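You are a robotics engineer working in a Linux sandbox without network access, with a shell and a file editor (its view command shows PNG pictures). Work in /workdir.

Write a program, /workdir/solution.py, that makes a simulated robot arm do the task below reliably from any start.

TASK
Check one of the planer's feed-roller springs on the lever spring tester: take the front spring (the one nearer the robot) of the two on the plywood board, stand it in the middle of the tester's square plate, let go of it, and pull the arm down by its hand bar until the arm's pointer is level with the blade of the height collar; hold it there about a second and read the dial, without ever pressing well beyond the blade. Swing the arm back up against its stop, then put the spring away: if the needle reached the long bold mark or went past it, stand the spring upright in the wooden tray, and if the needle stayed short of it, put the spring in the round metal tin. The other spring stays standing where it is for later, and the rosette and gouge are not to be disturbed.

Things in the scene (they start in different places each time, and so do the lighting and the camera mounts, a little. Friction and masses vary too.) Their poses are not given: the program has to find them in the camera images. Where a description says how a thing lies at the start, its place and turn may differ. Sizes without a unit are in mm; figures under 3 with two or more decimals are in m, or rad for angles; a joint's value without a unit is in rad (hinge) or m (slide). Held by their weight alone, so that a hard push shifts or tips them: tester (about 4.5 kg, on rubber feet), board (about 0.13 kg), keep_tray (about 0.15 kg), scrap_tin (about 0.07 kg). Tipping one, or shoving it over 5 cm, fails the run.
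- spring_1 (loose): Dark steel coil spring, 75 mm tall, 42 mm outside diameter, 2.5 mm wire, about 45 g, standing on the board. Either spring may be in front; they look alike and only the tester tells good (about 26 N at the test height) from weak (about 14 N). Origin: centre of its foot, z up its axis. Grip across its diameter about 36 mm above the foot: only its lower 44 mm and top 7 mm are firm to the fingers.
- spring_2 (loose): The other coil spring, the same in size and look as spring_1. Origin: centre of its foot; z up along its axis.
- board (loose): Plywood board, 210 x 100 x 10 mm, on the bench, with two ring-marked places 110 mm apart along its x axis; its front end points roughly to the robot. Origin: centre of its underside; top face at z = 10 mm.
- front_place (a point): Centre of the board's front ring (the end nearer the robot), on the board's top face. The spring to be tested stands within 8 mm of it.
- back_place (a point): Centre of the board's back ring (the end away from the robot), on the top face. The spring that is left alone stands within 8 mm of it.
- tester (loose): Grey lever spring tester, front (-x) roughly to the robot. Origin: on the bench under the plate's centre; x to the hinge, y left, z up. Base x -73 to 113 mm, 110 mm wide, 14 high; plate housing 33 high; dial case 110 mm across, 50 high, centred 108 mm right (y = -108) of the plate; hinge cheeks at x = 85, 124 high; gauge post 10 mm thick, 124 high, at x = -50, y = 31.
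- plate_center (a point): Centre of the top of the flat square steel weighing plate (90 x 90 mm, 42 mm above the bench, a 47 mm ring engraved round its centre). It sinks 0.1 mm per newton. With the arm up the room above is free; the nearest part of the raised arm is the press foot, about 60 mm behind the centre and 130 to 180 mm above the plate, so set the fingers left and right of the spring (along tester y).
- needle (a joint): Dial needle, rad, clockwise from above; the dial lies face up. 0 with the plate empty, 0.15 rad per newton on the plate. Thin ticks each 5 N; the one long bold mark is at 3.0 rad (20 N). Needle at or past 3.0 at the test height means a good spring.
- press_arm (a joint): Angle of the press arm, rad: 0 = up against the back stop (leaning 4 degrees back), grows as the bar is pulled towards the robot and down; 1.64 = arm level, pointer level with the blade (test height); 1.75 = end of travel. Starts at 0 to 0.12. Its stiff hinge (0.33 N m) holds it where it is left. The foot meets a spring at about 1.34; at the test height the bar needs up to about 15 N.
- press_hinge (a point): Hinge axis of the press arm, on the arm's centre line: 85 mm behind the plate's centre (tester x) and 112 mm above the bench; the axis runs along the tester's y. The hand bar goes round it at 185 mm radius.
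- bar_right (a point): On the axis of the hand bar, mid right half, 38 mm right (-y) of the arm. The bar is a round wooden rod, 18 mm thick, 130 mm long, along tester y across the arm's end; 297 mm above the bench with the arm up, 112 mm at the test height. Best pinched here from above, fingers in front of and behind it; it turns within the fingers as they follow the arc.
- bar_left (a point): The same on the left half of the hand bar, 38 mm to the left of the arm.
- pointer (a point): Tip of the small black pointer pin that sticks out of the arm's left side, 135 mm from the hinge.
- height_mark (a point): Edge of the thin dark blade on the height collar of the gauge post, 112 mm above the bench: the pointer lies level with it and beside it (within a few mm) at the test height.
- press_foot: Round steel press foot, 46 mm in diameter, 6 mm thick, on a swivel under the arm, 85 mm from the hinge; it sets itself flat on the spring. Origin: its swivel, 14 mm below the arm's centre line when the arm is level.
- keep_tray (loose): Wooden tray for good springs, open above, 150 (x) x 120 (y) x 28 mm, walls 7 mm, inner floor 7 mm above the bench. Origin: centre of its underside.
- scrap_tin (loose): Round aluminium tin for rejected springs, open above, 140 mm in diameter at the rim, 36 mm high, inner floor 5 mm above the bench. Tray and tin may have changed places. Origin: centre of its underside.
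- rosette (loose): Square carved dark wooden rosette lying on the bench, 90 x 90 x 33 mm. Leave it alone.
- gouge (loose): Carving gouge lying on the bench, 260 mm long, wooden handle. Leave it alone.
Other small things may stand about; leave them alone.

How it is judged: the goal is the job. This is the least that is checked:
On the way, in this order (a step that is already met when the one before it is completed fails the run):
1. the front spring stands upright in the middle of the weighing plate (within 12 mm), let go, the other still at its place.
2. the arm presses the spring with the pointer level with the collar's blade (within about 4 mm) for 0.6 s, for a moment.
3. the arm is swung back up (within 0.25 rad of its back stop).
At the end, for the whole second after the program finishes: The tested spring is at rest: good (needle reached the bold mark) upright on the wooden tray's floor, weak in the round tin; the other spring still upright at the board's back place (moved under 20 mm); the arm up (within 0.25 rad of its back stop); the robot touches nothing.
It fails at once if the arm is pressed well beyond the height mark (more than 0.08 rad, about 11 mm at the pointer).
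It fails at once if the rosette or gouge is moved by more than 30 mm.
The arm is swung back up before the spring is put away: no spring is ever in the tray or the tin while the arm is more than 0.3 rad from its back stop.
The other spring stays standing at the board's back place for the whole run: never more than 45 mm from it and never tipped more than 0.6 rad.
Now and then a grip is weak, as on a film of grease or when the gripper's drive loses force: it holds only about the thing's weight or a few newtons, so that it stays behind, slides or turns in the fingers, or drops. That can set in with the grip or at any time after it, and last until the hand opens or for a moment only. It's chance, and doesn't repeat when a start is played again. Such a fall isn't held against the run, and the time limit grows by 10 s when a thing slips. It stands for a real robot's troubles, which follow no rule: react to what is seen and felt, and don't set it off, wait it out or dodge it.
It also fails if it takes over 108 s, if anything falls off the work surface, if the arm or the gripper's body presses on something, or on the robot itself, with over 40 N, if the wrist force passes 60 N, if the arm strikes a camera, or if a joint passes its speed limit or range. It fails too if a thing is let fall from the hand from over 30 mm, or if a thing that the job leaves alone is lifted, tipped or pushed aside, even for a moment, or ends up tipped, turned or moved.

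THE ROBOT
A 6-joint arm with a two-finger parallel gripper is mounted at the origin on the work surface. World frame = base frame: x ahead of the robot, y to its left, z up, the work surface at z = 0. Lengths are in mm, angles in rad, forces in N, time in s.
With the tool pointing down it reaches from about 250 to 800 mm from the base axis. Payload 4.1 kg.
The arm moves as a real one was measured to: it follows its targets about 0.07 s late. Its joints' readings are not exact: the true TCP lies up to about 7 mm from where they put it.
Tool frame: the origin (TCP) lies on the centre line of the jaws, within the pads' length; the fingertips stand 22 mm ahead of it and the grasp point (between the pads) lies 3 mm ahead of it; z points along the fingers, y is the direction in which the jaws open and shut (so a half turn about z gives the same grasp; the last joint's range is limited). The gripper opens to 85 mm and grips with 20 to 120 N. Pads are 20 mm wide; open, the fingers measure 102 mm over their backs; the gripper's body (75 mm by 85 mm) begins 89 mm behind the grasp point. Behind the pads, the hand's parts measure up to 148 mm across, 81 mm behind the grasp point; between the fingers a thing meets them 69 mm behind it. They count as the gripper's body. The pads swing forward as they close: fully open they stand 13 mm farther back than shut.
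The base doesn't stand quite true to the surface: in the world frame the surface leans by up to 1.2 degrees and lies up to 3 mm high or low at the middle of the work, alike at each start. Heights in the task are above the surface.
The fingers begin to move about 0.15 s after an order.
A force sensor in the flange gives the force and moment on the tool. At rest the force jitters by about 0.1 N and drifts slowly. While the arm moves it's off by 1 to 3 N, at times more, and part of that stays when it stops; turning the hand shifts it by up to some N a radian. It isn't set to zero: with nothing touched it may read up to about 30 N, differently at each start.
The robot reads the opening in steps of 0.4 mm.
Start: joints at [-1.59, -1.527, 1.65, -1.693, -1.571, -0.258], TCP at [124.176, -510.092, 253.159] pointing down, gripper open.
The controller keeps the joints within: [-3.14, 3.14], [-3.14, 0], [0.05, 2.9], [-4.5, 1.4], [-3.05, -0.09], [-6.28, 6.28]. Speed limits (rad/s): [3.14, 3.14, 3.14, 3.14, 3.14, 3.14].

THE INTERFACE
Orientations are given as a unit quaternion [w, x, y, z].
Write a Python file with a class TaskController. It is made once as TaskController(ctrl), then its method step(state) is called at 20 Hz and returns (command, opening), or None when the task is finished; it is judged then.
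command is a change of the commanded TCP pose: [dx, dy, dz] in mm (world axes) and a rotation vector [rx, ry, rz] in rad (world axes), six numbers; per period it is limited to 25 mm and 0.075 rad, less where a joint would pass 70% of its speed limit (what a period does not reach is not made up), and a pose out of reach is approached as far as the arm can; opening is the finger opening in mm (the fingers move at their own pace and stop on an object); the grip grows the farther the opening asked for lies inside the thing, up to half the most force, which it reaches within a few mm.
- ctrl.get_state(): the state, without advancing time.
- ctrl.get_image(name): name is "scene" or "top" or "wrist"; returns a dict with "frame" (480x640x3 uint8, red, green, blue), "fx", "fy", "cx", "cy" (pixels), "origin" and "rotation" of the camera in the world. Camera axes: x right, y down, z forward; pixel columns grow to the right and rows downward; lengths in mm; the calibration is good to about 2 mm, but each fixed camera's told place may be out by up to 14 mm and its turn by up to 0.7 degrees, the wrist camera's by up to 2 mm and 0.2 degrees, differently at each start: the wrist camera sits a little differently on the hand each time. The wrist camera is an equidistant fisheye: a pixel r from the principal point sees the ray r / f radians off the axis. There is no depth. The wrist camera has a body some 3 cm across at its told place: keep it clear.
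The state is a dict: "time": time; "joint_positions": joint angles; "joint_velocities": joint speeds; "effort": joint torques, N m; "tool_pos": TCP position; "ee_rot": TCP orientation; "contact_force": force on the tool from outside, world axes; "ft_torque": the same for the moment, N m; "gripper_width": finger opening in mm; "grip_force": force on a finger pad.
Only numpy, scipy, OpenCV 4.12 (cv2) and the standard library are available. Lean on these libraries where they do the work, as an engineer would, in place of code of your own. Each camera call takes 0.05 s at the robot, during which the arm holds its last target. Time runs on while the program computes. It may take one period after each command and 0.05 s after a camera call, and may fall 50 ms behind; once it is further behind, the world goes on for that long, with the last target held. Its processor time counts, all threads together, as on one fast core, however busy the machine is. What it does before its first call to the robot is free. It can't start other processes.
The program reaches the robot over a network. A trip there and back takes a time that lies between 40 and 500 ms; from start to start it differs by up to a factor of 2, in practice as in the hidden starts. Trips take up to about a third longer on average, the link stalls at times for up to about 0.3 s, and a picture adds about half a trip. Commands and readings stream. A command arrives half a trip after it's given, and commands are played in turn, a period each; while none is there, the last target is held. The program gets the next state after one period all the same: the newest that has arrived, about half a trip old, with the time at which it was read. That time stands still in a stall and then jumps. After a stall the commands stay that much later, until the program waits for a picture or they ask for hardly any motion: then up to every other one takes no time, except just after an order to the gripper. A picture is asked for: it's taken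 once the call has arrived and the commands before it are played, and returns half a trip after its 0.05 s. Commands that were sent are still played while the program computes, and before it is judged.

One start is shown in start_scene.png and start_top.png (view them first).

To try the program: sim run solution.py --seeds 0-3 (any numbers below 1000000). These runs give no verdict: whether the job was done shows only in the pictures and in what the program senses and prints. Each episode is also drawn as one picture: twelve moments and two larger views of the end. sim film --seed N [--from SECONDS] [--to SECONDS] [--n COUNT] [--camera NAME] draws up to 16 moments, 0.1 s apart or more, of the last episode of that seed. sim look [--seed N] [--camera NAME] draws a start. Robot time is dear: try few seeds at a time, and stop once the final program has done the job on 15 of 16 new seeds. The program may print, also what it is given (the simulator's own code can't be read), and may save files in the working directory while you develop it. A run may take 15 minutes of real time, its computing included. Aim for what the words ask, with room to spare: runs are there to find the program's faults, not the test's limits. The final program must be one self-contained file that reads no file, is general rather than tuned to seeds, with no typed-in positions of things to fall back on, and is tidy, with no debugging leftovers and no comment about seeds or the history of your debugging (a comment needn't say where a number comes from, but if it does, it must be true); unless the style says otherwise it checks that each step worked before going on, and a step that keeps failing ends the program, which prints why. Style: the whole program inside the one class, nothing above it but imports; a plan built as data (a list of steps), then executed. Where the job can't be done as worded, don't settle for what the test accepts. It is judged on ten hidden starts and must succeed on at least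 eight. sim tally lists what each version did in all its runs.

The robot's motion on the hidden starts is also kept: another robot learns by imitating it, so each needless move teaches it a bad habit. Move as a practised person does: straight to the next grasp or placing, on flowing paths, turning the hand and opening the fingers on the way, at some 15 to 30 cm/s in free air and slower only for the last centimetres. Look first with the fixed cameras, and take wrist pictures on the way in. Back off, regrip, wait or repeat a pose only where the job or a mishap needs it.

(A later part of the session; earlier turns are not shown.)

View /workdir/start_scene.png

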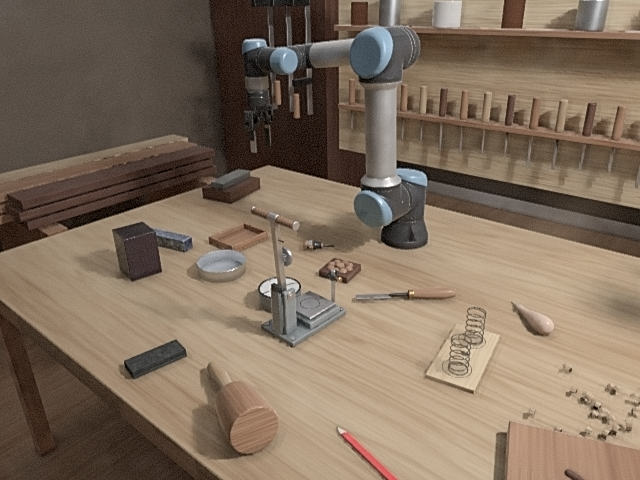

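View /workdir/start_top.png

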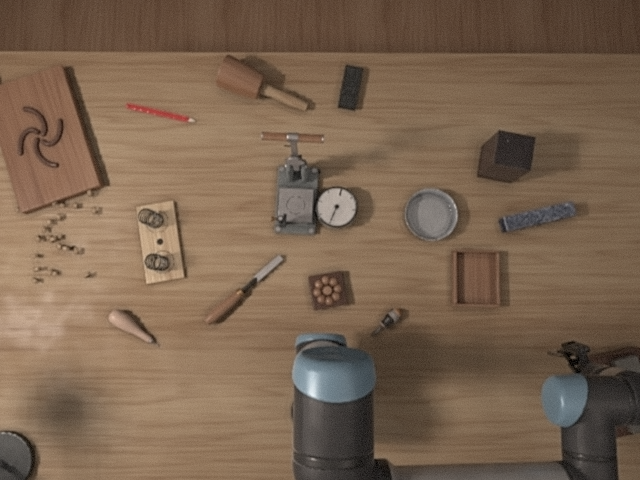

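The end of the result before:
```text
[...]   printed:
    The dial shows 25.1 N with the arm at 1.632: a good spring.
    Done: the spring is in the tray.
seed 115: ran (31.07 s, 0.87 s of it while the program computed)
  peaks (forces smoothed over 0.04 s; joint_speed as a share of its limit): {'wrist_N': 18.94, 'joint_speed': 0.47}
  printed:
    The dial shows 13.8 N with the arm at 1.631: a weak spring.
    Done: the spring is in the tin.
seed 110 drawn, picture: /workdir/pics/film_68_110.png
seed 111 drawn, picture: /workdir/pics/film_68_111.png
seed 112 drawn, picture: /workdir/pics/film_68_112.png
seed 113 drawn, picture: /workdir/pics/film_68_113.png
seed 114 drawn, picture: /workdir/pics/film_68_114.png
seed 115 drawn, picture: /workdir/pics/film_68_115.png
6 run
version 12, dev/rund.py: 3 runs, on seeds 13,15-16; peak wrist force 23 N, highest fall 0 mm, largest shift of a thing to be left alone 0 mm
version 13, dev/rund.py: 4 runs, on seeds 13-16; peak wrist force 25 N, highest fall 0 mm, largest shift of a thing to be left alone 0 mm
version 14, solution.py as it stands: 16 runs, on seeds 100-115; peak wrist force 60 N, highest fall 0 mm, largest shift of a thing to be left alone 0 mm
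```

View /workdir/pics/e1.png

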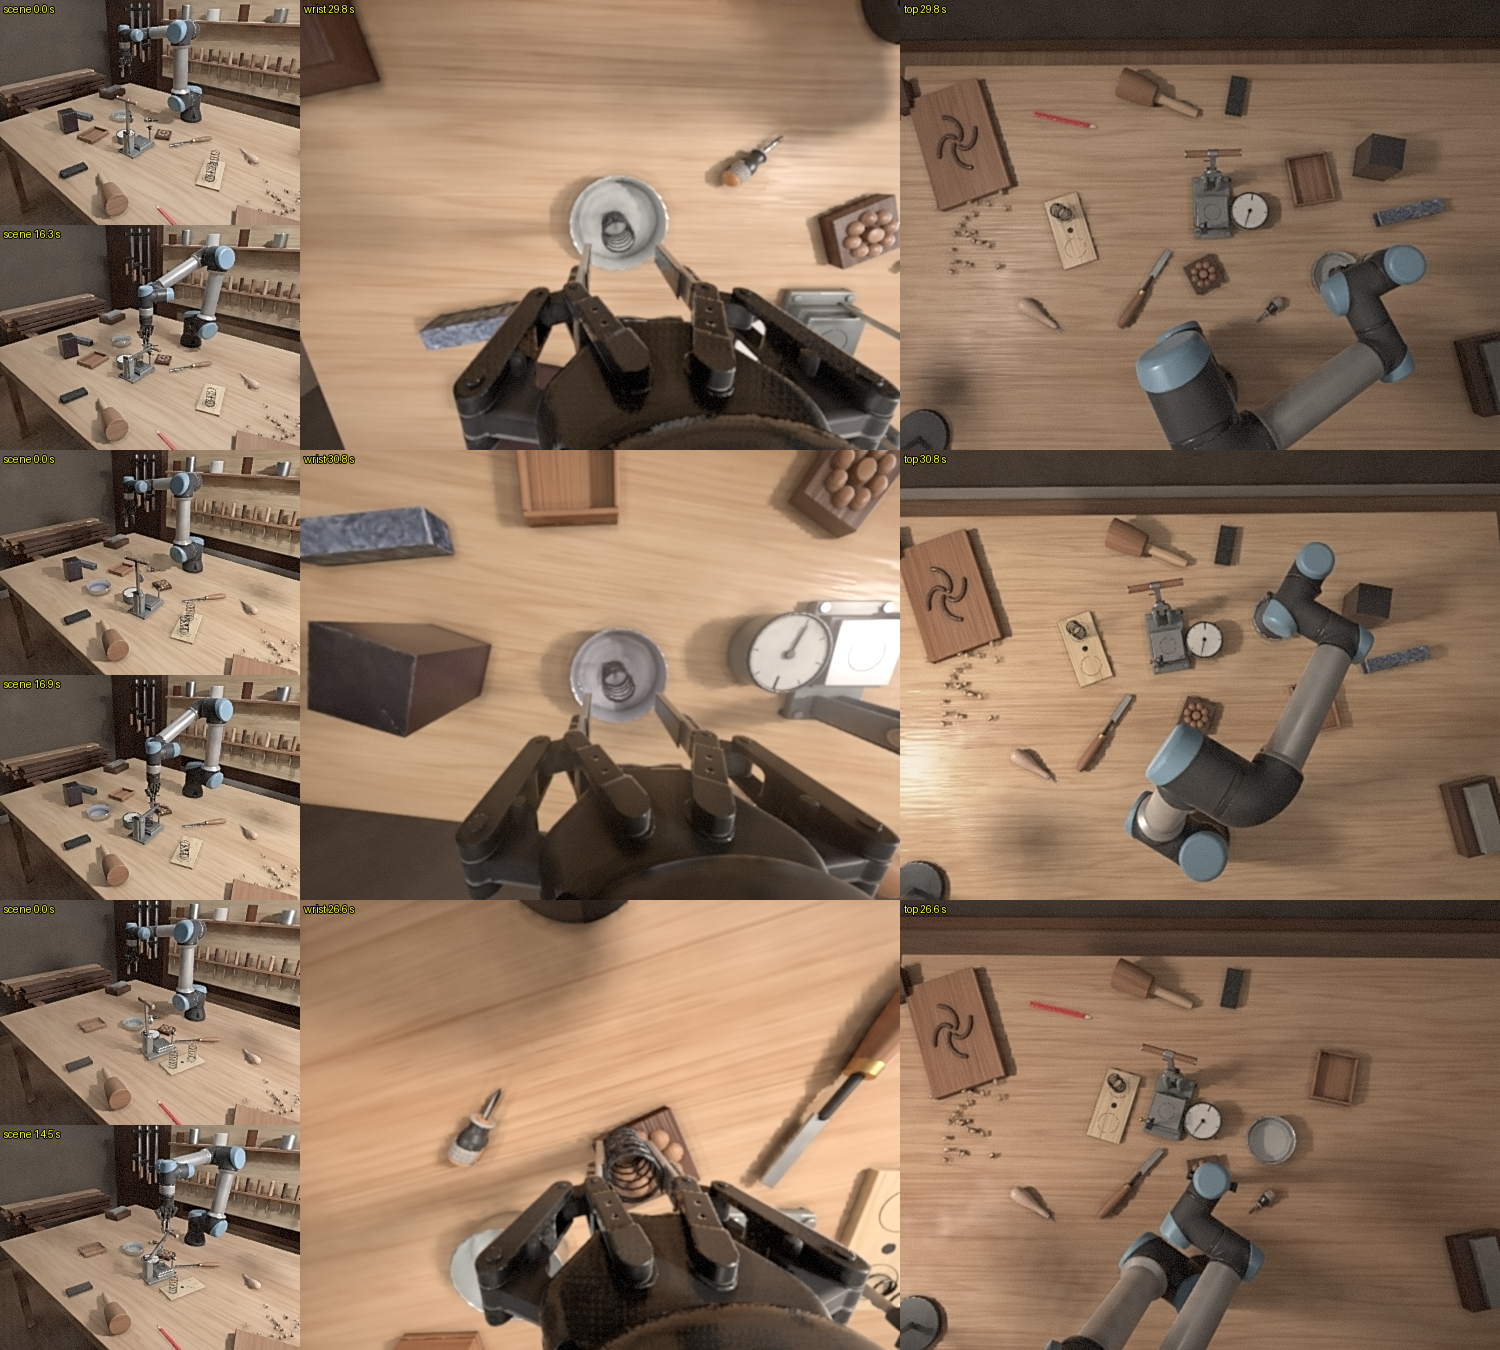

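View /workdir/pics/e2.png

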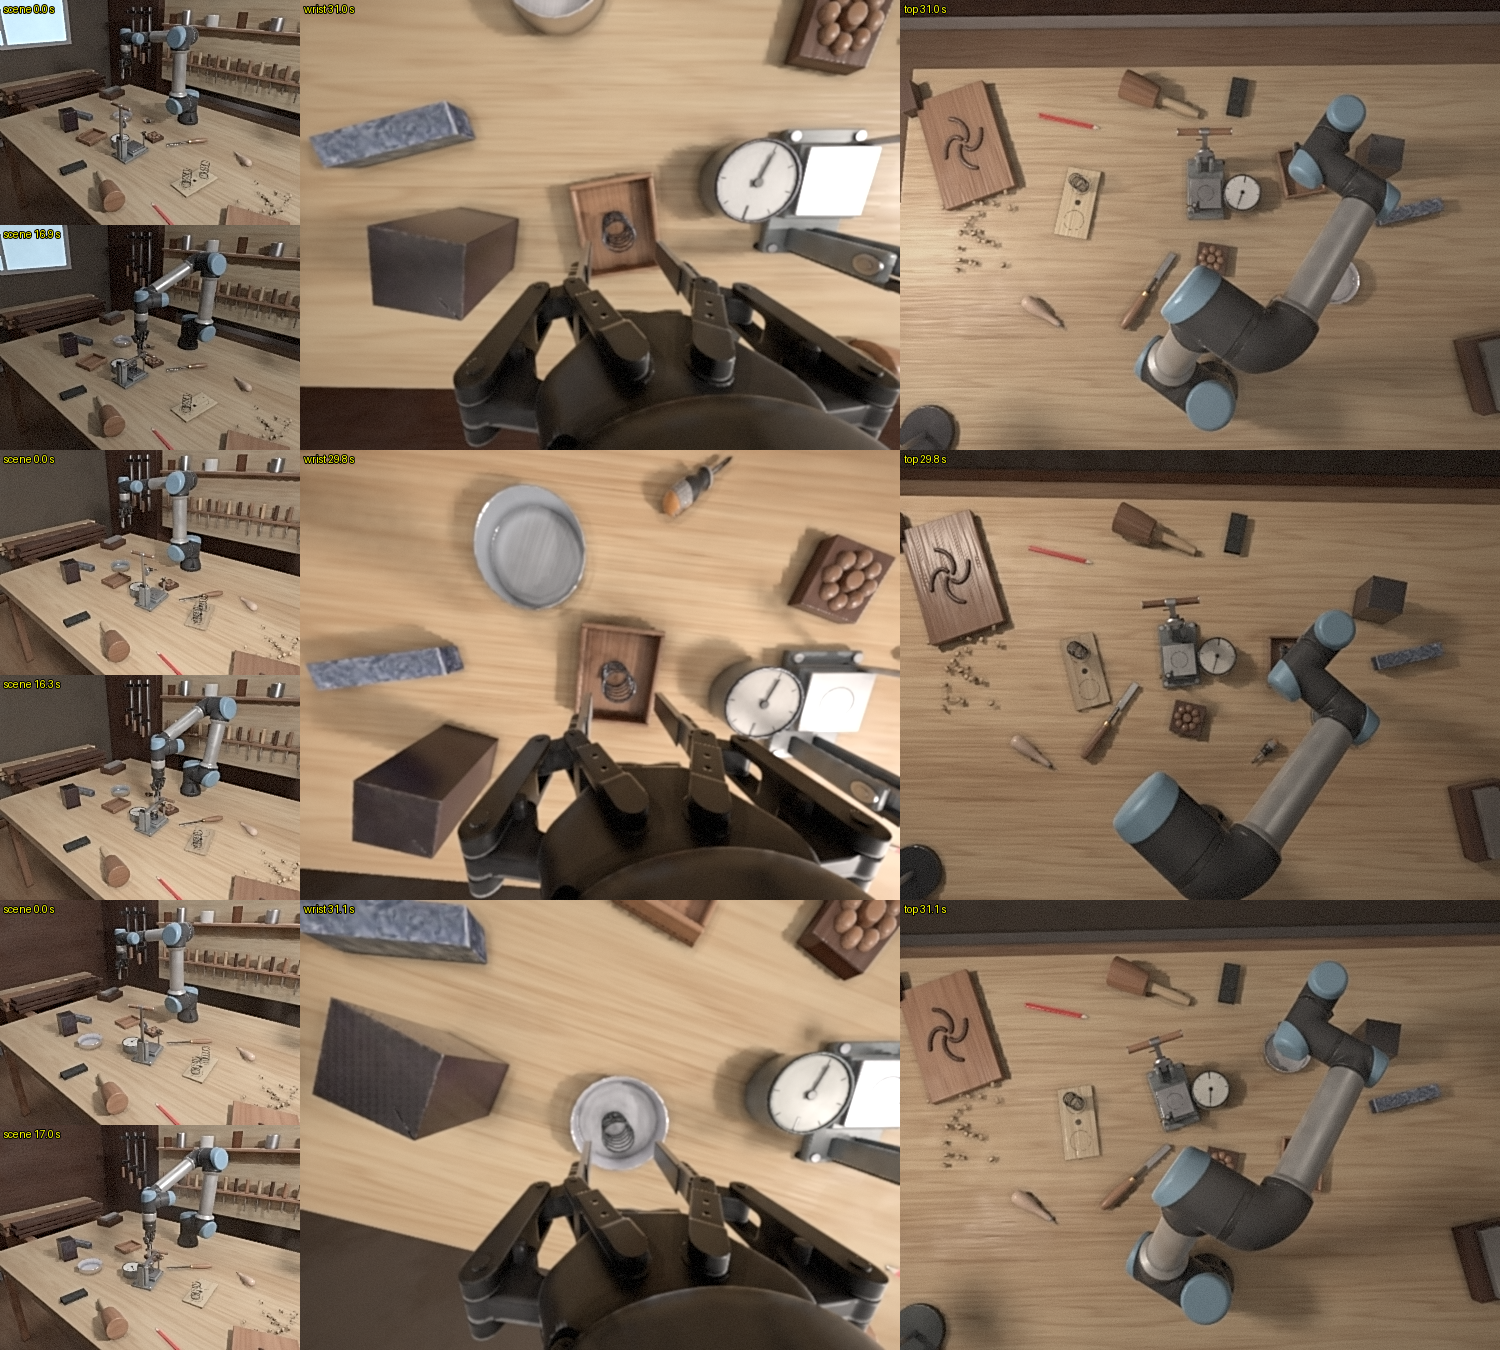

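```bash
cd /workdir; cp solution.py dev/v14.py; ls data | head -80; ls data | wc -l; ls dev; cat dev/off.py; sim look --seed 112 --camera top; sim look --help
```

```text
cap00.pkl
cap01.pkl
cap02.pkl
cap03.pkl
cap04.pkl
cap05.pkl
cap06.pkl
cap07.pkl
cap08.pkl
cap09.pkl
cap10.pkl
cap11.pkl
cap12.pkl
cap13.pkl
cap14.pkl
cap15.pkl
r_a_49274.pkl
r_b_49274.pkl
r_b_76799.pkl
r_c_51972.pkl
r_c_63466.pkl
r_c_67594.pkl
r_c_79700.pkl
r_cal_67594.pkl
r_cal_79700.pkl
r_e_44179.pkl
r_f_55909.pkl
r_f_68784.pkl
r_f_87026.pkl
r_f_90739.pkl
r_g_65140.pkl
r_g_68784.pkl
r_g_68852.pkl
r_g_83394.pkl
r_g_87485.pkl
r_h_58414.pkl
r_h_65140.pkl
r_h_83394.pkl
r_h_87485.pkl
r_i_58414.pkl
r_i_65140.pkl
r_i_83394.pkl
r_i_87485.pkl
w00.pkl
w01.pkl
w02.pkl
w03.pkl
47
ba.py
ba2.py
cal.py
cap.py
cap2.py
drop.py
ends.py
eng.py
full.py
lg.py
m.py
mk.sh
off.py
p_head.py
p_motion.py
p_steps.py
p_survey.py
p_vision.py
pv.py
run.py
rund.py
sp.py
t1.py
t2.py
t3.py
t4.py
t5.py
tidy.py
top.py
v14.py
weak.py
wrap.py
z.py
import sys,pickle,glob,time; sys.path.insert(0,'/workdir/dev')
from full import *
np.set_printoptions(precision=2,suppress=True,linewidth=200); cv2.setNumThreads(1)
class O(TaskController):
    def __init__(s): s.ctrl=s; s.last={}; s.hold=None; s.state=dict(gripper_width=85,contact_force=0)
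    def get_state(s): return s.state
    def get_image(s,n): return s.raw
    def load(s,raw,cam=None):
        s.raw=raw
        if 'pos' in raw: s.pos=raw['pos']; s.rot=Rotation.from_quat(raw['rot']); s.state=dict(gripper_width=raw['width'],contact_force=0); s.tester=raw['tester'].copy()
        return s.picture(cam or raw['cam'])
    def note(s,k,pic,*a): s.last[k]=a
    def draw(s,pic,P,f=3,im=None,col=(0,255,0)):
        if im is None: im=cv2.resize(pic['frame'][...,::-1],None,fx=f,fy=f,interpolation=cv2.INTER_CUBIC)
        for u in s.project(pic,P): cv2.circle(im,tuple(((u+.5)*f-.5).round().astype(int)),1,col,-1)
        return im
o=O()
picture: /workdir/pics/look_5.png
usage: sim look [-h] [--seed SEED] [--camera CAMERA]

options:
  -h, --help       show this help message and exit
  --seed SEED
  --camera CAMERA
```

```bash
cd /workdir; cat dev/top.py dev/t1.py| head -60; python -c "
import pickle,cv2
print(cv2.imread('pics/look_5.png').shape)
for i in range(16):
    d=pickle.load(open('data/cap%02d.pkl'%i,'rb'))
    t=d['top'] if isinstance(d,dict) else None
    print({k:v for k,v in t.items() if k!='frame'})
"
```

View /workdir/pics/look_5.png

```text
import numpy as np, cv2, pickle, glob, time
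from scipy.spatial.transform import Rotation
class V:
    CELL=3.0
    def project(self, pic, pts):
        c=(np.asarray(pts,float)-pic['origin'])@pic['R']
        if pic['fisheye']:
            r=np.hypot(c[...,0],c[...,1])+1e-9
            k=np.arctan2(r,c[...,2])/r
        else: k=1/c[...,2]
        return np.stack([pic['cx']+pic['fx']*k*c[...,0],pic['cy']+pic['fy']*k*c[...,1]],-1)
    def sample(self,img,uv):
        uv=uv.astype(np.float32)
        return cv2.remap(img,uv[...,0],uv[...,1],cv2.INTER_LINEAR,borderMode=cv2.BORDER_REPLICATE)
    def survey(self,pic):
        xs=np.arange(150,900,self.CELL); ys=np.arange(-650,650,self.CELL)
        gx,gy=np.meshgrid(xs,ys,indexing='ij')
        reach=(np.hypot(gx,gy)>250)&(np.hypot(gx,gy)<800)
        rgb=np.log(cv2.GaussianBlur(pic['frame'].astype(np.float32),(0,0),.6)+8)
        def plan(img,z): return self.sample(img,self.project(pic,np.dstack([gx,gy,np.full_like(gx,z)])))
        def relative(img):
            small=cv2.resize(img,None,fx=1/8,fy=1/8,interpolation=cv2.INTER_AREA)
            from scipy.ndimage import median_filter
            return img-cv2.resize(median_filter(small,15),img.shape[::-1])
        lum=rgb.mean(2); grey=np.clip(relative(rgb[...,2]-rgb[...,0]),0,.3)/.3
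        red=relative(rgb[...,0]-rgb[...,1])
        kx,ky=np.meshgrid(*[np.arange(-36,37)*self.CELL]*2,indexing='ij'); kr=np.hypot(kx,ky)
        def mean(img,m): return cv2.filter2D(img,-1,(m/m.sum()).astype(np.float32))
        def peak(s):
            s=np.where(reach,s,-9); i=np.unravel_index(s.argmax(),s.shape); return np.array([gx[i],gy[i]]),s[i]
        L=plan(lum,50); G=plan(grey,40)
        sector=(np.arctan2(ky,kx)//(np.pi/4))%8
        rim=np.min([mean(L,(sector==k)&(abs(kr-40)<6))-mean(L,(sector==k)&(abs(kr-53)<2.5)) for k in range(8)],0)
        hub=mean(L,abs(kr-20)<8)-mean(L,kr<5)
        dial,sd=peak(np.minimum(rim,hub)*mean(G,kr<45))
        near=np.hypot(gx-dial[0],gy-dial[1])<240
        px,py,g=gx[near]-dial[0],gy[near]-dial[1],plan(grey,20)[near]
        yaws=np.radians(np.arange(-60,61,1.5)); sc=[]
        for a in yaws:
            u=px*np.cos(a)+py*np.sin(a); v=py*np.cos(a)-px*np.sin(a)-108
            sc.append((g-.5)[(abs(u-20)<93)&(abs(v)<55)].mean())
        yaw=yaws[np.argmax(sc)]
        tester=dial+108*np.array([-np.sin(yaw),np.cos(yaw)])
        G=plan(grey,30)
        s=mean(G,kr<66)-mean(G,(kr>74)&(kr<86))
        s[(np.hypot(gx-dial[0],gy-dial[1])<100)|(np.hypot(gx-tester[0],gy-tester[1])<110)]=-9
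        s=s+ .3*np.clip(mean(plan(relative(lum),30),kr<60)+.4,-1,0)*5
        tin,st=peak(s)
        W=plan(np.clip(red/.12,-1,1)+np.clip(-relative(lum)/.3,-1,1)*.5,28)
        best=(-9,)
        for a in np.radians(np.arange(-90,90,6)):
            u=kx*np.cos(a)+ky*np.sin(a); v=ky*np.cos(a)-kx*np.sin(a); d=np.maximum(abs(u)-75,abs(v)-60)
            m1=(d<0)&(d>-25); m2=(d>2)&(d<14)
            p,s=peak(cv2.filter2D(W,-1,(m1/m1.sum()-m2/m2.sum()).astype(np.float32)))
            if s>best[0]: best=(s,p,a)
        dark=cv2.morphologyEx(lum,cv2.MORPH_BLACKHAT,cv2.getStructuringElement(cv2.MORPH_ELLIPSE,(11,11)))
        coil=np.mean([plan(dark,z) for z in (15,35,55,80)],0)
        coil=mean(coil,abs(kr-19)<4)-mean(coil,abs(kr-42)<4)
        D=plan(lum,10); dot=mean(D,abs(kr-15)<3)-mean(D,kr<5)
        coil=cv2.dilate(coil,np.ones((5,5)))
(480, 640, 3)
{'fx': 489.81281093624233, 'fy': 489.81281093624233, 'cx': 322.6930602717837, 'cy': 242.0182229769294, 'origin': array([ 276.79986967,   -9.844784  , 1318.92798883]), 'rotation': array([ 0.05550383, -0.70030855,  0.70995605, -0.0494941 ])}
{'fx': 489.81281093624233, 'fy': 489.81281093624233, 'cx': 322.6930602717837, 'cy': 242.0182229769294, 'origin': array([2.79700417e+02, 2.77120373e-01, 1.34724024e+03]), 'rotation': array([-0.04882588,  0.71375249, -0.69764319,  0.03830674])}
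{'fx': 489.81281093624233, 'fy': 489.81281093624233, 'cx': 322.6930602717837, 'cy': 242.0182229769294, 'origin': array([ 249.27474211,    3.59202874, 1333.5449308 ]), 'rotation': array([ 0.06229067, -0.69737611,  0.71228085, -0.04942082])}
{'fx': 489.81281093624233, 'fy': 489.81281093624233, 'cx': 322.6930602717837, 'cy': 242.0182229769294, 'origin': array([ 267.5946578 ,   16.56871588, 1348.08743398]), 'rotation': array([-0.05070664,  0.70988112, -0.69991369,  0.06015368])}
{'fx': 489.81281093624233, 'fy': 489.81281093624233, 'cx': 322.6930602717837, 'cy': 242.0182229769294, 'origin': array([ 251.97284301,  -10.67054464, 1333.30887022]), 'rotation': array([-0.06579656,  0.70644501, -0.70311667,  0.04725689])}
{'fx': 489.81281093624233, 'fy': 489.81281093624233, 'cx': 322.6930602717837, 'cy': 242.0182229769294, 'origin': array([ 244.17908   ,   -9.91437771, 1319.44445284]), 'rotation': array([-0.06865952,  0.71554787, -0.69332298,  0.0507972 ])}
{'fx': 489.81281093624233, 'fy': 489.81281093624233, 'cx': 322.6930602717837, 'cy': 242.0182229769294, 'origin': array([ 263.46687491,   12.93000887, 1323.67972155]), 'rotation': array([ 0.04889963, -0.69772065,  0.71263344, -0.05429826])}
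{'fx': 489.81281093624233, 'fy': 489.81281093624233, 'cx': 322.6930602717837, 'cy': 242.0182229769294, 'origin': array([ 287.02696364,  -11.15680406, 1331.75694086]), 'rotation': array([-0.04953432,  0.71093939, -0.69996262,  0.04651746])}
{'fx': 489.81281093624233, 'fy': 489.81281093624233, 'cx': 322.6930602717837, 'cy': 242.0182229769294, 'origin': array([ 285.18130198,    5.59891307, 1336.45464262]), 'rotation': array([-0.04139895,  0.71293216, -0.69796634,  0.05344952])}
{'fx': 489.81281093624233, 'fy': 489.81281093624233, 'cx': 322.6930602717837, 'cy': 242.0182229769294, 'origin': array([ 290.73963022,  -13.63543202, 1345.63054113]), 'rotation': array([-0.04170377,  0.713725  , -0.69826463,  0.03583202])}
{'fx': 489.81281093624233, 'fy': 489.81281093624233, 'cx': 322.6930602717837, 'cy': 242.0182229769294, 'origin': array([ 255.90995789,   -7.47021   , 1347.31543366]), 'rotation': array([ 0.06082428, -0.70302459,  0.70721965, -0.04355686])}
{'fx': 489.81281093624233, 'fy': 489.81281093624233, 'cx': 322.6930602717837, 'cy': 242.0182229769294, 'origin': array([ 268.78494796,    4.65783948, 1342.35873137]), 'rotation': array([ 0.05922346, -0.69387517,  0.71558637, -0.05446078])}
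{'fx': 489.81281093624233, 'fy': 489.81281093624233, 'cx': 322.6930602717837, 'cy': 242.0182229769294, 'origin': array([ 268.85290126,    8.65437807, 1327.60434396]), 'rotation': array([-0.05214283,  0.70526489, -0.7050661 ,  0.05257707])}
{'fx': 489.81281093624233, 'fy': 489.81281093624233, 'cx': 322.6930602717837, 'cy': 242.0182229769294, 'origin': array([2.87485782e+02, 7.90925846e-01, 1.34705259e+03]), 'rotation': array([ 0.05342161, -0.700947  ,  0.70994871, -0.04233523])}
{'fx': 489.81281093624233, 'fy': 489.81281093624233, 'cx': 322.6930602717837, 'cy': 242.0182229769294, 'origin': array([ 283.39430105,    7.59267172, 1335.49309461]), 'rotation': array([-0.04192926,  0.71548701, -0.69614925,  0.04118855])}
{'fx': 489.81281093624233, 'fy': 489.81281093624233, 'cx': 322.6930602717837, 'cy': 242.0182229769294, 'origin': array([ 265.1405449 ,    3.80407453, 1344.99374564]), 'rotation': array([-0.05645991,  0.71117044, -0.6994331 ,  0.04292118])}
```

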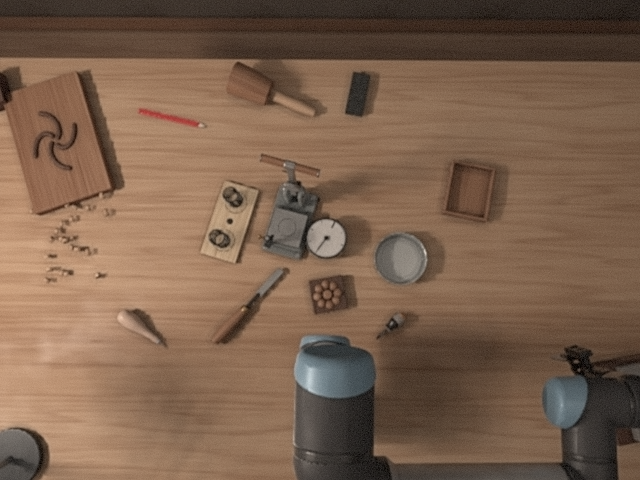

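```bash
cd /workdir; mkdir -p stills; time (for s in $(seq 100 115) $(seq 200 263); do f=$(sim look --seed $s --camera top | sed 's/picture: //'); mv $f stills/$s.png; done); ls stills | wc -l; sim tally | tail -2
```

```text
80
version 13, dev/rund.py: 4 runs, on seeds 13-16; peak wrist force 25 N, highest fall 0 mm, largest shift of a thing to be left alone 0 mm
version 14, solution.py as it stands: 16 runs, on seeds 100-115; peak wrist force 60 N, highest fall 0 mm, largest shift of a thing to be left alone 0 mm

real	3m9.230s
user	0m2.171s
sys	0m0.503s
```

```bash
cd /workdir; cat > dev/sv.py <<'E'
from off import *
import inspect,textwrap
caps=[pickle.load(open('data/cap%02d.pkl'%i,'rb'))['top'] for i in range(16)]
nom=dict(caps[0]); nom['origin']=np.array([268.,0,1336]); nom['rotation']=np.array([-.054,.708,-.703,.049]); 
raws=[(str(i),c) for i,c in enumerate(caps)]+[(f[7:-4],dict(nom,frame=cv2.imread(f)[...,::-1].copy())) for f in sorted(glob.glob('stills/*.png'))]
if __name__=='__main__':
  tiles=[]
  for n,r in raws:
    pic=o.load(r,'top')
    try: o.find_things(pic)
    except o.Mishap as e: print(n,e)
    f=o.last['things'][0]
    print(n,' '.join(f"{k[:7]} {v[0]:.2f}" for k,v in f.items()),f['tray'][1][[0,1,3]])
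    im=r['frame'][...,::-1].copy()
    def poly(P,c): cv2.polylines(im,[o.project(pic,P).round().astype(np.int32)],True,c,2)
    poly(o.world(f['tray'][1],[(75,60,28),(75,-60,28),(-75,-60,28),(-75,60,28)]),(0,255,0))
    poly(o.world(f['tin'][1],o.circle([0,0,36],70,20,0)[0]),(255,0,0))
    poly(o.world(f['tester'][1],[(113,55,14),(113,-55,14),(-73,-55,14),(-73,55,14)]),(0,0,255))
    poly(o.world(f['board'][1],[(105,50,14),(105,-50,14),(-105,-50,14),(-105,50,14)]),(0,255,255))
    t=cv2.resize(im[110:370,130:550],None,fx=.55,fy=.55,interpolation=cv2.INTER_AREA); cv2.putText(t,n,(2,14),0,.5,(255,255,255),1); tiles.append(t)
  cv2.imwrite('pics/sv.png',np.vstack([np.hstack(tiles[i:i+8]) for i in range(0,96,8)]))
E
python dev/sv.py
```

View /workdir/pics/sv.png

```text
0 tester 5.16 tin 1.85 tray 2.56 board 2.62 front s 2.61 back sp 2.53 [ 619.  -185.    -0.3]
1 tester 5.23 tin 1.75 tray 2.11 board 3.39 front s 4.10 back sp 3.70 [ 493.  -377.    -0.3]
2 tester 3.78 tin 1.83 tray 3.03 board 3.17 front s 3.87 back sp 3.34 [ 454.   -221.      0.15]
3 tester 5.07 tin 1.83 tray 2.44 board 3.00 front s 3.98 back sp 3.05 [ 697.   -212.     -0.15]
4 tester 5.35 tin 1.82 tray 1.93 board 3.32 front s 3.99 back sp 3.59 [ 352.   -275.      0.15]
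5 tester 5.88 tin 1.84 tray 2.37 board 2.74 front s 3.34 back sp 2.66 [ 589.   -218.     -0.15]
6 tester 4.05 tin 1.81 tray 2.11 board 2.77 front s 3.23 back sp 2.72 [ 583. -344.   -0.]
7 tester 2.79 tin 1.80 tray 1.87 board 2.32 front s 2.44 back sp 2.03 [ 544.   -251.      0.15]
8 tester 4.94 tin 1.79 tray 2.09 board 2.85 front s 4.60 back sp 2.74 [ 553.   -347.      0.15]
9 tester 3.96 tin 1.84 tray 2.37 board 2.01 front s 2.87 back sp 1.46 [ 583.   -338.     -0.15]
10 tester 5.63 tin 1.87 tray 1.93 board 4.33 front s 5.19 back sp 5.27 [ 253.   -332.      0.15]
11 tester 5.04 tin 1.82 tray 1.70 board 2.41 front s 3.32 back sp 2.11 [ 421.   -290.     -0.15]
12 tester 4.68 tin 1.85 tray 2.56 board 3.13 front s 4.51 back sp 3.21 [ 373.   -215.      0.15]
13 tester 4.30 tin 1.79 tray 1.98 board 3.04 front s 3.38 back sp 3.17 [ 358.   -332.     -0.15]
14 tester 5.82 tin 1.87 tray 2.14 board 3.72 front s 4.54 back sp 4.23 [ 526. -365.   -0.]
15 tester 3.94 tin 1.62 tray 2.19 board 2.59 front s 3.61 back sp 2.39 [ 319.   -326.     -0.15]
100 tester 3.75 tin 1.73 tray 2.01 board 2.26 front s 2.60 back sp 1.91 [ 631.  -269.     0.3]
101 tester 3.78 tin 1.70 tray 2.61 board 3.36 front s 4.25 back sp 3.64 [ 394. -263.   -0.]
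102 tester 4.95 tin 1.83 tray 2.46 board 2.59 front s 4.01 back sp 2.35 [ 583.  -278.     0.3]
103 tester 5.30 tin 1.82 tray 2.38 board 3.57 front s 5.41 back sp 3.89 [ 625.   -362.     -0.15]
104 tester 3.67 tin 1.74 tray 2.56 board 2.53 front s 3.31 back sp 2.30 [ 541. -314.   -0.]
105 tester 5.24 tin 1.74 tray 2.23 board 2.75 front s 3.15 back sp 2.70 [ 685.   -224.      0.15]
106 tester 4.40 tin 1.82 tray 2.20 board 3.08 front s 4.45 back sp 3.14 [ 571.   -281.     -0.15]
107 tester 4.40 tin 1.81 tray 2.82 board 2.96 front s 5.11 back sp 2.87 [ 397.   -332.     -0.15]
108 tester 5.13 tin 1.75 tray 2.07 board 2.49 front s 3.38 back sp 2.24 [ 478.  -251.    -0.3]
109 tester 5.59 tin 1.83 tray 2.02 board 3.69 front s 5.60 back sp 4.07 [ 274. -311.   -0.]
110 tester 5.46 tin 1.82 tray 2.49 board 3.02 front s 3.99 back sp 3.08 [ 598.   -311.      0.15]
111 tester 6.10 tin 1.77 tray 2.43 board 3.20 front s 4.25 back sp 3.36 [ 370.   -332.      0.15]
112 tester 5.30 tin 1.74 tray 1.89 board 3.97 front s 5.14 back sp 4.59 [295.   -20.     0.15]
113 tester 5.20 tin 1.74 tray 2.22 board 2.24 front s 3.29 back sp 1.81 [ 622.   -296.      0.15]
114 tester 3.26 tin 1.67 tray 1.86 board 3.16 front s 3.77 back sp 3.34 [ 502. -257.   -0.]
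115 tester 4.31 tin 1.72 tray 2.73 board 2.53 front s 2.45 back sp 2.38 [ 346.   -290.     -0.15]
200 tester 3.34 tin 1.76 tray 2.84 board 2.79 front s 4.15 back sp 2.67 [ 631.   -329.     -0.15]
201 tester 5.31 tin 1.86 tray 2.84 board 2.65 front s 3.50 back sp 2.50 [ 358.   -263.      0.15]
202 tester 4.70 tin 1.84 tray 2.88 board 4.14 front s 6.17 back sp 4.79 [ 589.   -251.     -0.15]
203 tester 4.60 tin 1.82 tray 2.21 board 2.92 front s 3.53 back sp 2.96 [ 619.   -203.      0.15]
204 tester 4.26 tin 1.71 tray 2.85 board 2.58 front s 3.11 back sp 2.41 [ 415. -308.   -0.]
205 tester 5.49 tin 1.76 tray 2.53 board 3.71 front s 5.76 back sp 4.09 [ 457.   -302.     -0.15]
206 tester 3.72 tin 1.71 tray 2.51 board 2.24 front s 2.86 back sp 1.85 [ 616.   -224.      0.15]
207 tester 4.39 tin 1.75 tray 2.32 board 3.29 front s 3.86 back sp 3.56 [ 433.   -404.     -0.15]
208 tester 4.49 tin 1.78 tray 2.65 board 2.47 front s 3.10 back sp 2.23 [ 424.  -386.    -0.3]
209 tester 3.99 tin 1.70 tray 2.29 board 2.87 front s 3.74 back sp 2.84 [ 475.   -263.     -0.15]
210 tester 4.61 tin 1.75 tray 2.07 board 3.34 front s 4.75 back sp 3.56 [ 322.  -290.     0.3]
211 tester 5.03 tin 1.81 tray 2.86 board 2.68 front s 3.01 back sp 2.59 [ 334.  -284.    -0.3]
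212 tester 3.62 tin 1.77 tray 1.71 board 3.35 front s 5.13 back sp 3.53 [ 661.  -287.     1.5]
213 tester 4.00 tin 1.79 tray 2.49 board 2.36 front s 2.12 back sp 2.20 [ 481.   -329.     -0.15]
214 tester 3.49 tin 1.75 tray 2.36 board 3.11 front s 3.88 back sp 3.24 [ 385. -248.   -0.]
215 tester 5.21 tin 1.89 tray 2.58 board 2.92 front s 3.58 back sp 2.95 [ 382.   -179.      0.15]
216 tester 4.47 tin 1.82 tray 2.74 board 3.78 front s 4.94 back sp 4.29 [ 376. -410.   -0.]
217 tester 4.86 tin 1.49 tray 1.45 board 2.84 front s 2.86 back sp 2.96 [ 703.  -269.    -1.5]
218 tester 5.00 tin 1.80 tray 2.83 board 3.58 front s 4.46 back sp 3.99 [ 607. -302.   -0.]
219 tester 4.26 tin 1.81 tray 2.40 board 2.32 front s 2.06 back sp 2.07 [ 325.  -296.     0.3]
220 tester 4.99 tin 1.76 tray 2.10 board 2.85 front s 3.60 back sp 2.82 [ 517. -401.   -0.]
221 tester 3.16 tin 1.78 tray 2.64 board 3.12 front s 3.59 back sp 3.28 [ 520.   -392.      0.15]
222 tester 4.83 tin 1.60 tray 1.85 board 3.05 front s 3.18 back sp 3.32 [ 328.   -428.      0.15]
223 tester 4.93 tin 1.83 tray 2.47 board 3.45 front s 5.08 back sp 3.72 [ 382.   -287.      0.15]
224 tester 4.56 tin 1.76 tray 2.09 board 3.05 front s 4.11 back sp 3.13 [ 310. -326.   -0.]
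225 tester 6.23 tin 1.86 tray 2.08 board 2.98 front s 3.45 back sp 3.06 [ 487.   -296.      0.15]
226 tester 4.01 tin 1.55 tray 2.46 board 2.71 front s 3.10 back sp 2.63 [ 376.   -449.     -0.15]
227 tester 3.32 tin 1.75 tray 1.95 board 2.43 front s 3.19 back sp 2.14 [ 673. -293.   -0.]
228 tester 2.39 tin 1.58 tray 1.72 board 2.28 front s 3.07 back sp 1.91 [ 403.   -404.      0.15]
229 tester 4.96 tin 1.70 tray 2.19 board 3.02 front s 3.90 back sp 3.09 [ 343.   -413.      0.15]
230 tester 4.16 tin 1.79 tray 2.19 board 3.58 front s 4.31 back sp 4.01 [ 406. -233.   -0.]
231 tester 3.30 tin 1.66 tray 2.45 board 2.74 front s 3.40 back sp 2.66 [ 571.   -266.      0.15]
232 tester 4.54 tin 1.79 tray 2.28 board 3.54 front s 4.36 back sp 3.93 [ 688. -278.   -0.]
233 tester 4.84 tin 1.81 tray 2.81 board 3.08 front s 4.03 back sp 3.17 [ 622. -359.   -0.]
234 tester 4.26 tin 1.77 tray 2.55 board 3.21 front s 4.35 back sp 3.37 [ 289.   -344.      0.15]
235 tester 4.36 tin 1.82 tray 2.10 board 2.65 front s 4.12 back sp 2.43 [ 469.   -404.      0.15]
236 tester 4.00 tin 1.79 tray 2.26 board 2.53 front s 3.14 back sp 2.32 [ 487. -410.   -0.]
237 tester 4.45 tin 1.69 tray 2.18 board 3.93 front s 5.73 back sp 4.48 [ 577.   -314.     -0.15]
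238 tester 4.26 tin 1.73 tray 2.37 board 2.95 front s 4.18 back sp 2.95 [ 304.  -359.    -0.3]
239 tester 4.00 tin 1.69 tray 2.13 board 2.76 front s 3.14 back sp 2.71 [ 601.   -440.     -0.15]
240 tester 5.22 tin 1.80 tray 1.95 board 2.70 front s 3.66 back sp 2.56 [ 478.   -302.      0.15]
241 tester 3.92 tin 1.75 tray 2.22 board 2.94 front s 4.06 back sp 2.94 [ 691.  -236.     0.3]
242 tester 4.86 tin 1.78 tray 2.37 board 2.53 front s 4.02 back sp 2.23 [ 412.   -311.      0.15]
243 tester 4.30 tin 1.73 tray 2.28 board 3.01 front s 4.06 back sp 3.05 [ 622.   -356.     -0.15]
244 tester 4.62 tin 1.78 tray 2.62 board 2.74 front s 3.77 back sp 2.63 [ 379.   -317.     -0.15]
245 tester 3.51 tin 1.63 tray 2.31 board 3.09 front s 4.33 back sp 3.16 [ 310.   -293.     -0.15]
246 tester 4.46 tin 1.78 tray 2.46 board 2.87 front s 3.18 back sp 2.89 [ 319.   -335.     -0.15]
247 tester 4.71 tin 1.69 tray 2.11 board 2.43 front s 2.37 back sp 2.22 [ 595.   -368.      0.15]
248 tester 3.42 tin 1.52 tray 2.14 board 3.41 front s 4.31 back sp 3.71 [ 364.   -410.      0.15]
249 tester 4.15 tin 1.83 tray 2.44 board 2.29 front s 2.78 back sp 1.95 [ 283.   -323.     -0.15]
250 tester 3.70 tin 1.70 tray 2.83 board 2.27 front s 1.98 back sp 2.10 [ 403.   -296.     -0.15]
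251 tester 5.38 tin 1.81 tray 2.65 board 3.10 front s 3.96 back sp 3.22 [ 433.   -392.      0.15]
252 tester 4.64 tin 1.83 tray 2.53 board 2.42 front s 2.42 back sp 2.33 [ 487.  -221.    -0.3]
253 tester 4.32 tin 1.91 tray 2.07 board 3.52 front s 4.93 back sp 3.84 [ 604.   -227.     -0.15]
254 tester 3.96 tin 1.75 tray 2.70 board 2.32 front s 2.81 back sp 2.00 [ 655.   -323.      0.15]
255 tester 5.72 tin 1.81 tray 2.19 board 3.12 front s 4.11 back sp 3.24 [ 514.   -416.      0.15]
256 tester 4.07 tin 1.79 tray 2.75 board 3.46 front s 4.50 back sp 3.78 [ 532.   -395.     -0.15]
257 tester 5.85 tin 1.86 tray 2.44 board 3.15 front s 4.04 back sp 3.31 [ 268. -314.   -0.]
258 tester 4.38 tin 1.83 tray 2.53 board 3.24 front s 4.57 back sp 3.41 [ 559.   -254.     -0.15]
259 tester 4.68 tin 1.79 tray 2.61 board 3.05 front s 3.27 back sp 3.19 [ 331.   -347.     -0.15]
260 tester 5.33 tin 1.81 tray 2.36 board 3.75 front s 5.37 back sp 4.20 [ 355.   -371.     -0.15]
261 tester 2.77 tin 1.77 tray 1.72 board 2.68 front s 3.71 back sp 2.53 [ 553.   -254.      0.15]
262 tester 3.54 tin 1.73 tray 1.73 board 2.76 front s 3.97 back sp 2.64 [ 409.  -350.     0.3]
263 tester 4.16 tin 1.80 tray 2.42 board 3.05 front s 3.98 back sp 3.14 [ 478.   -305.     -0.15]
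```

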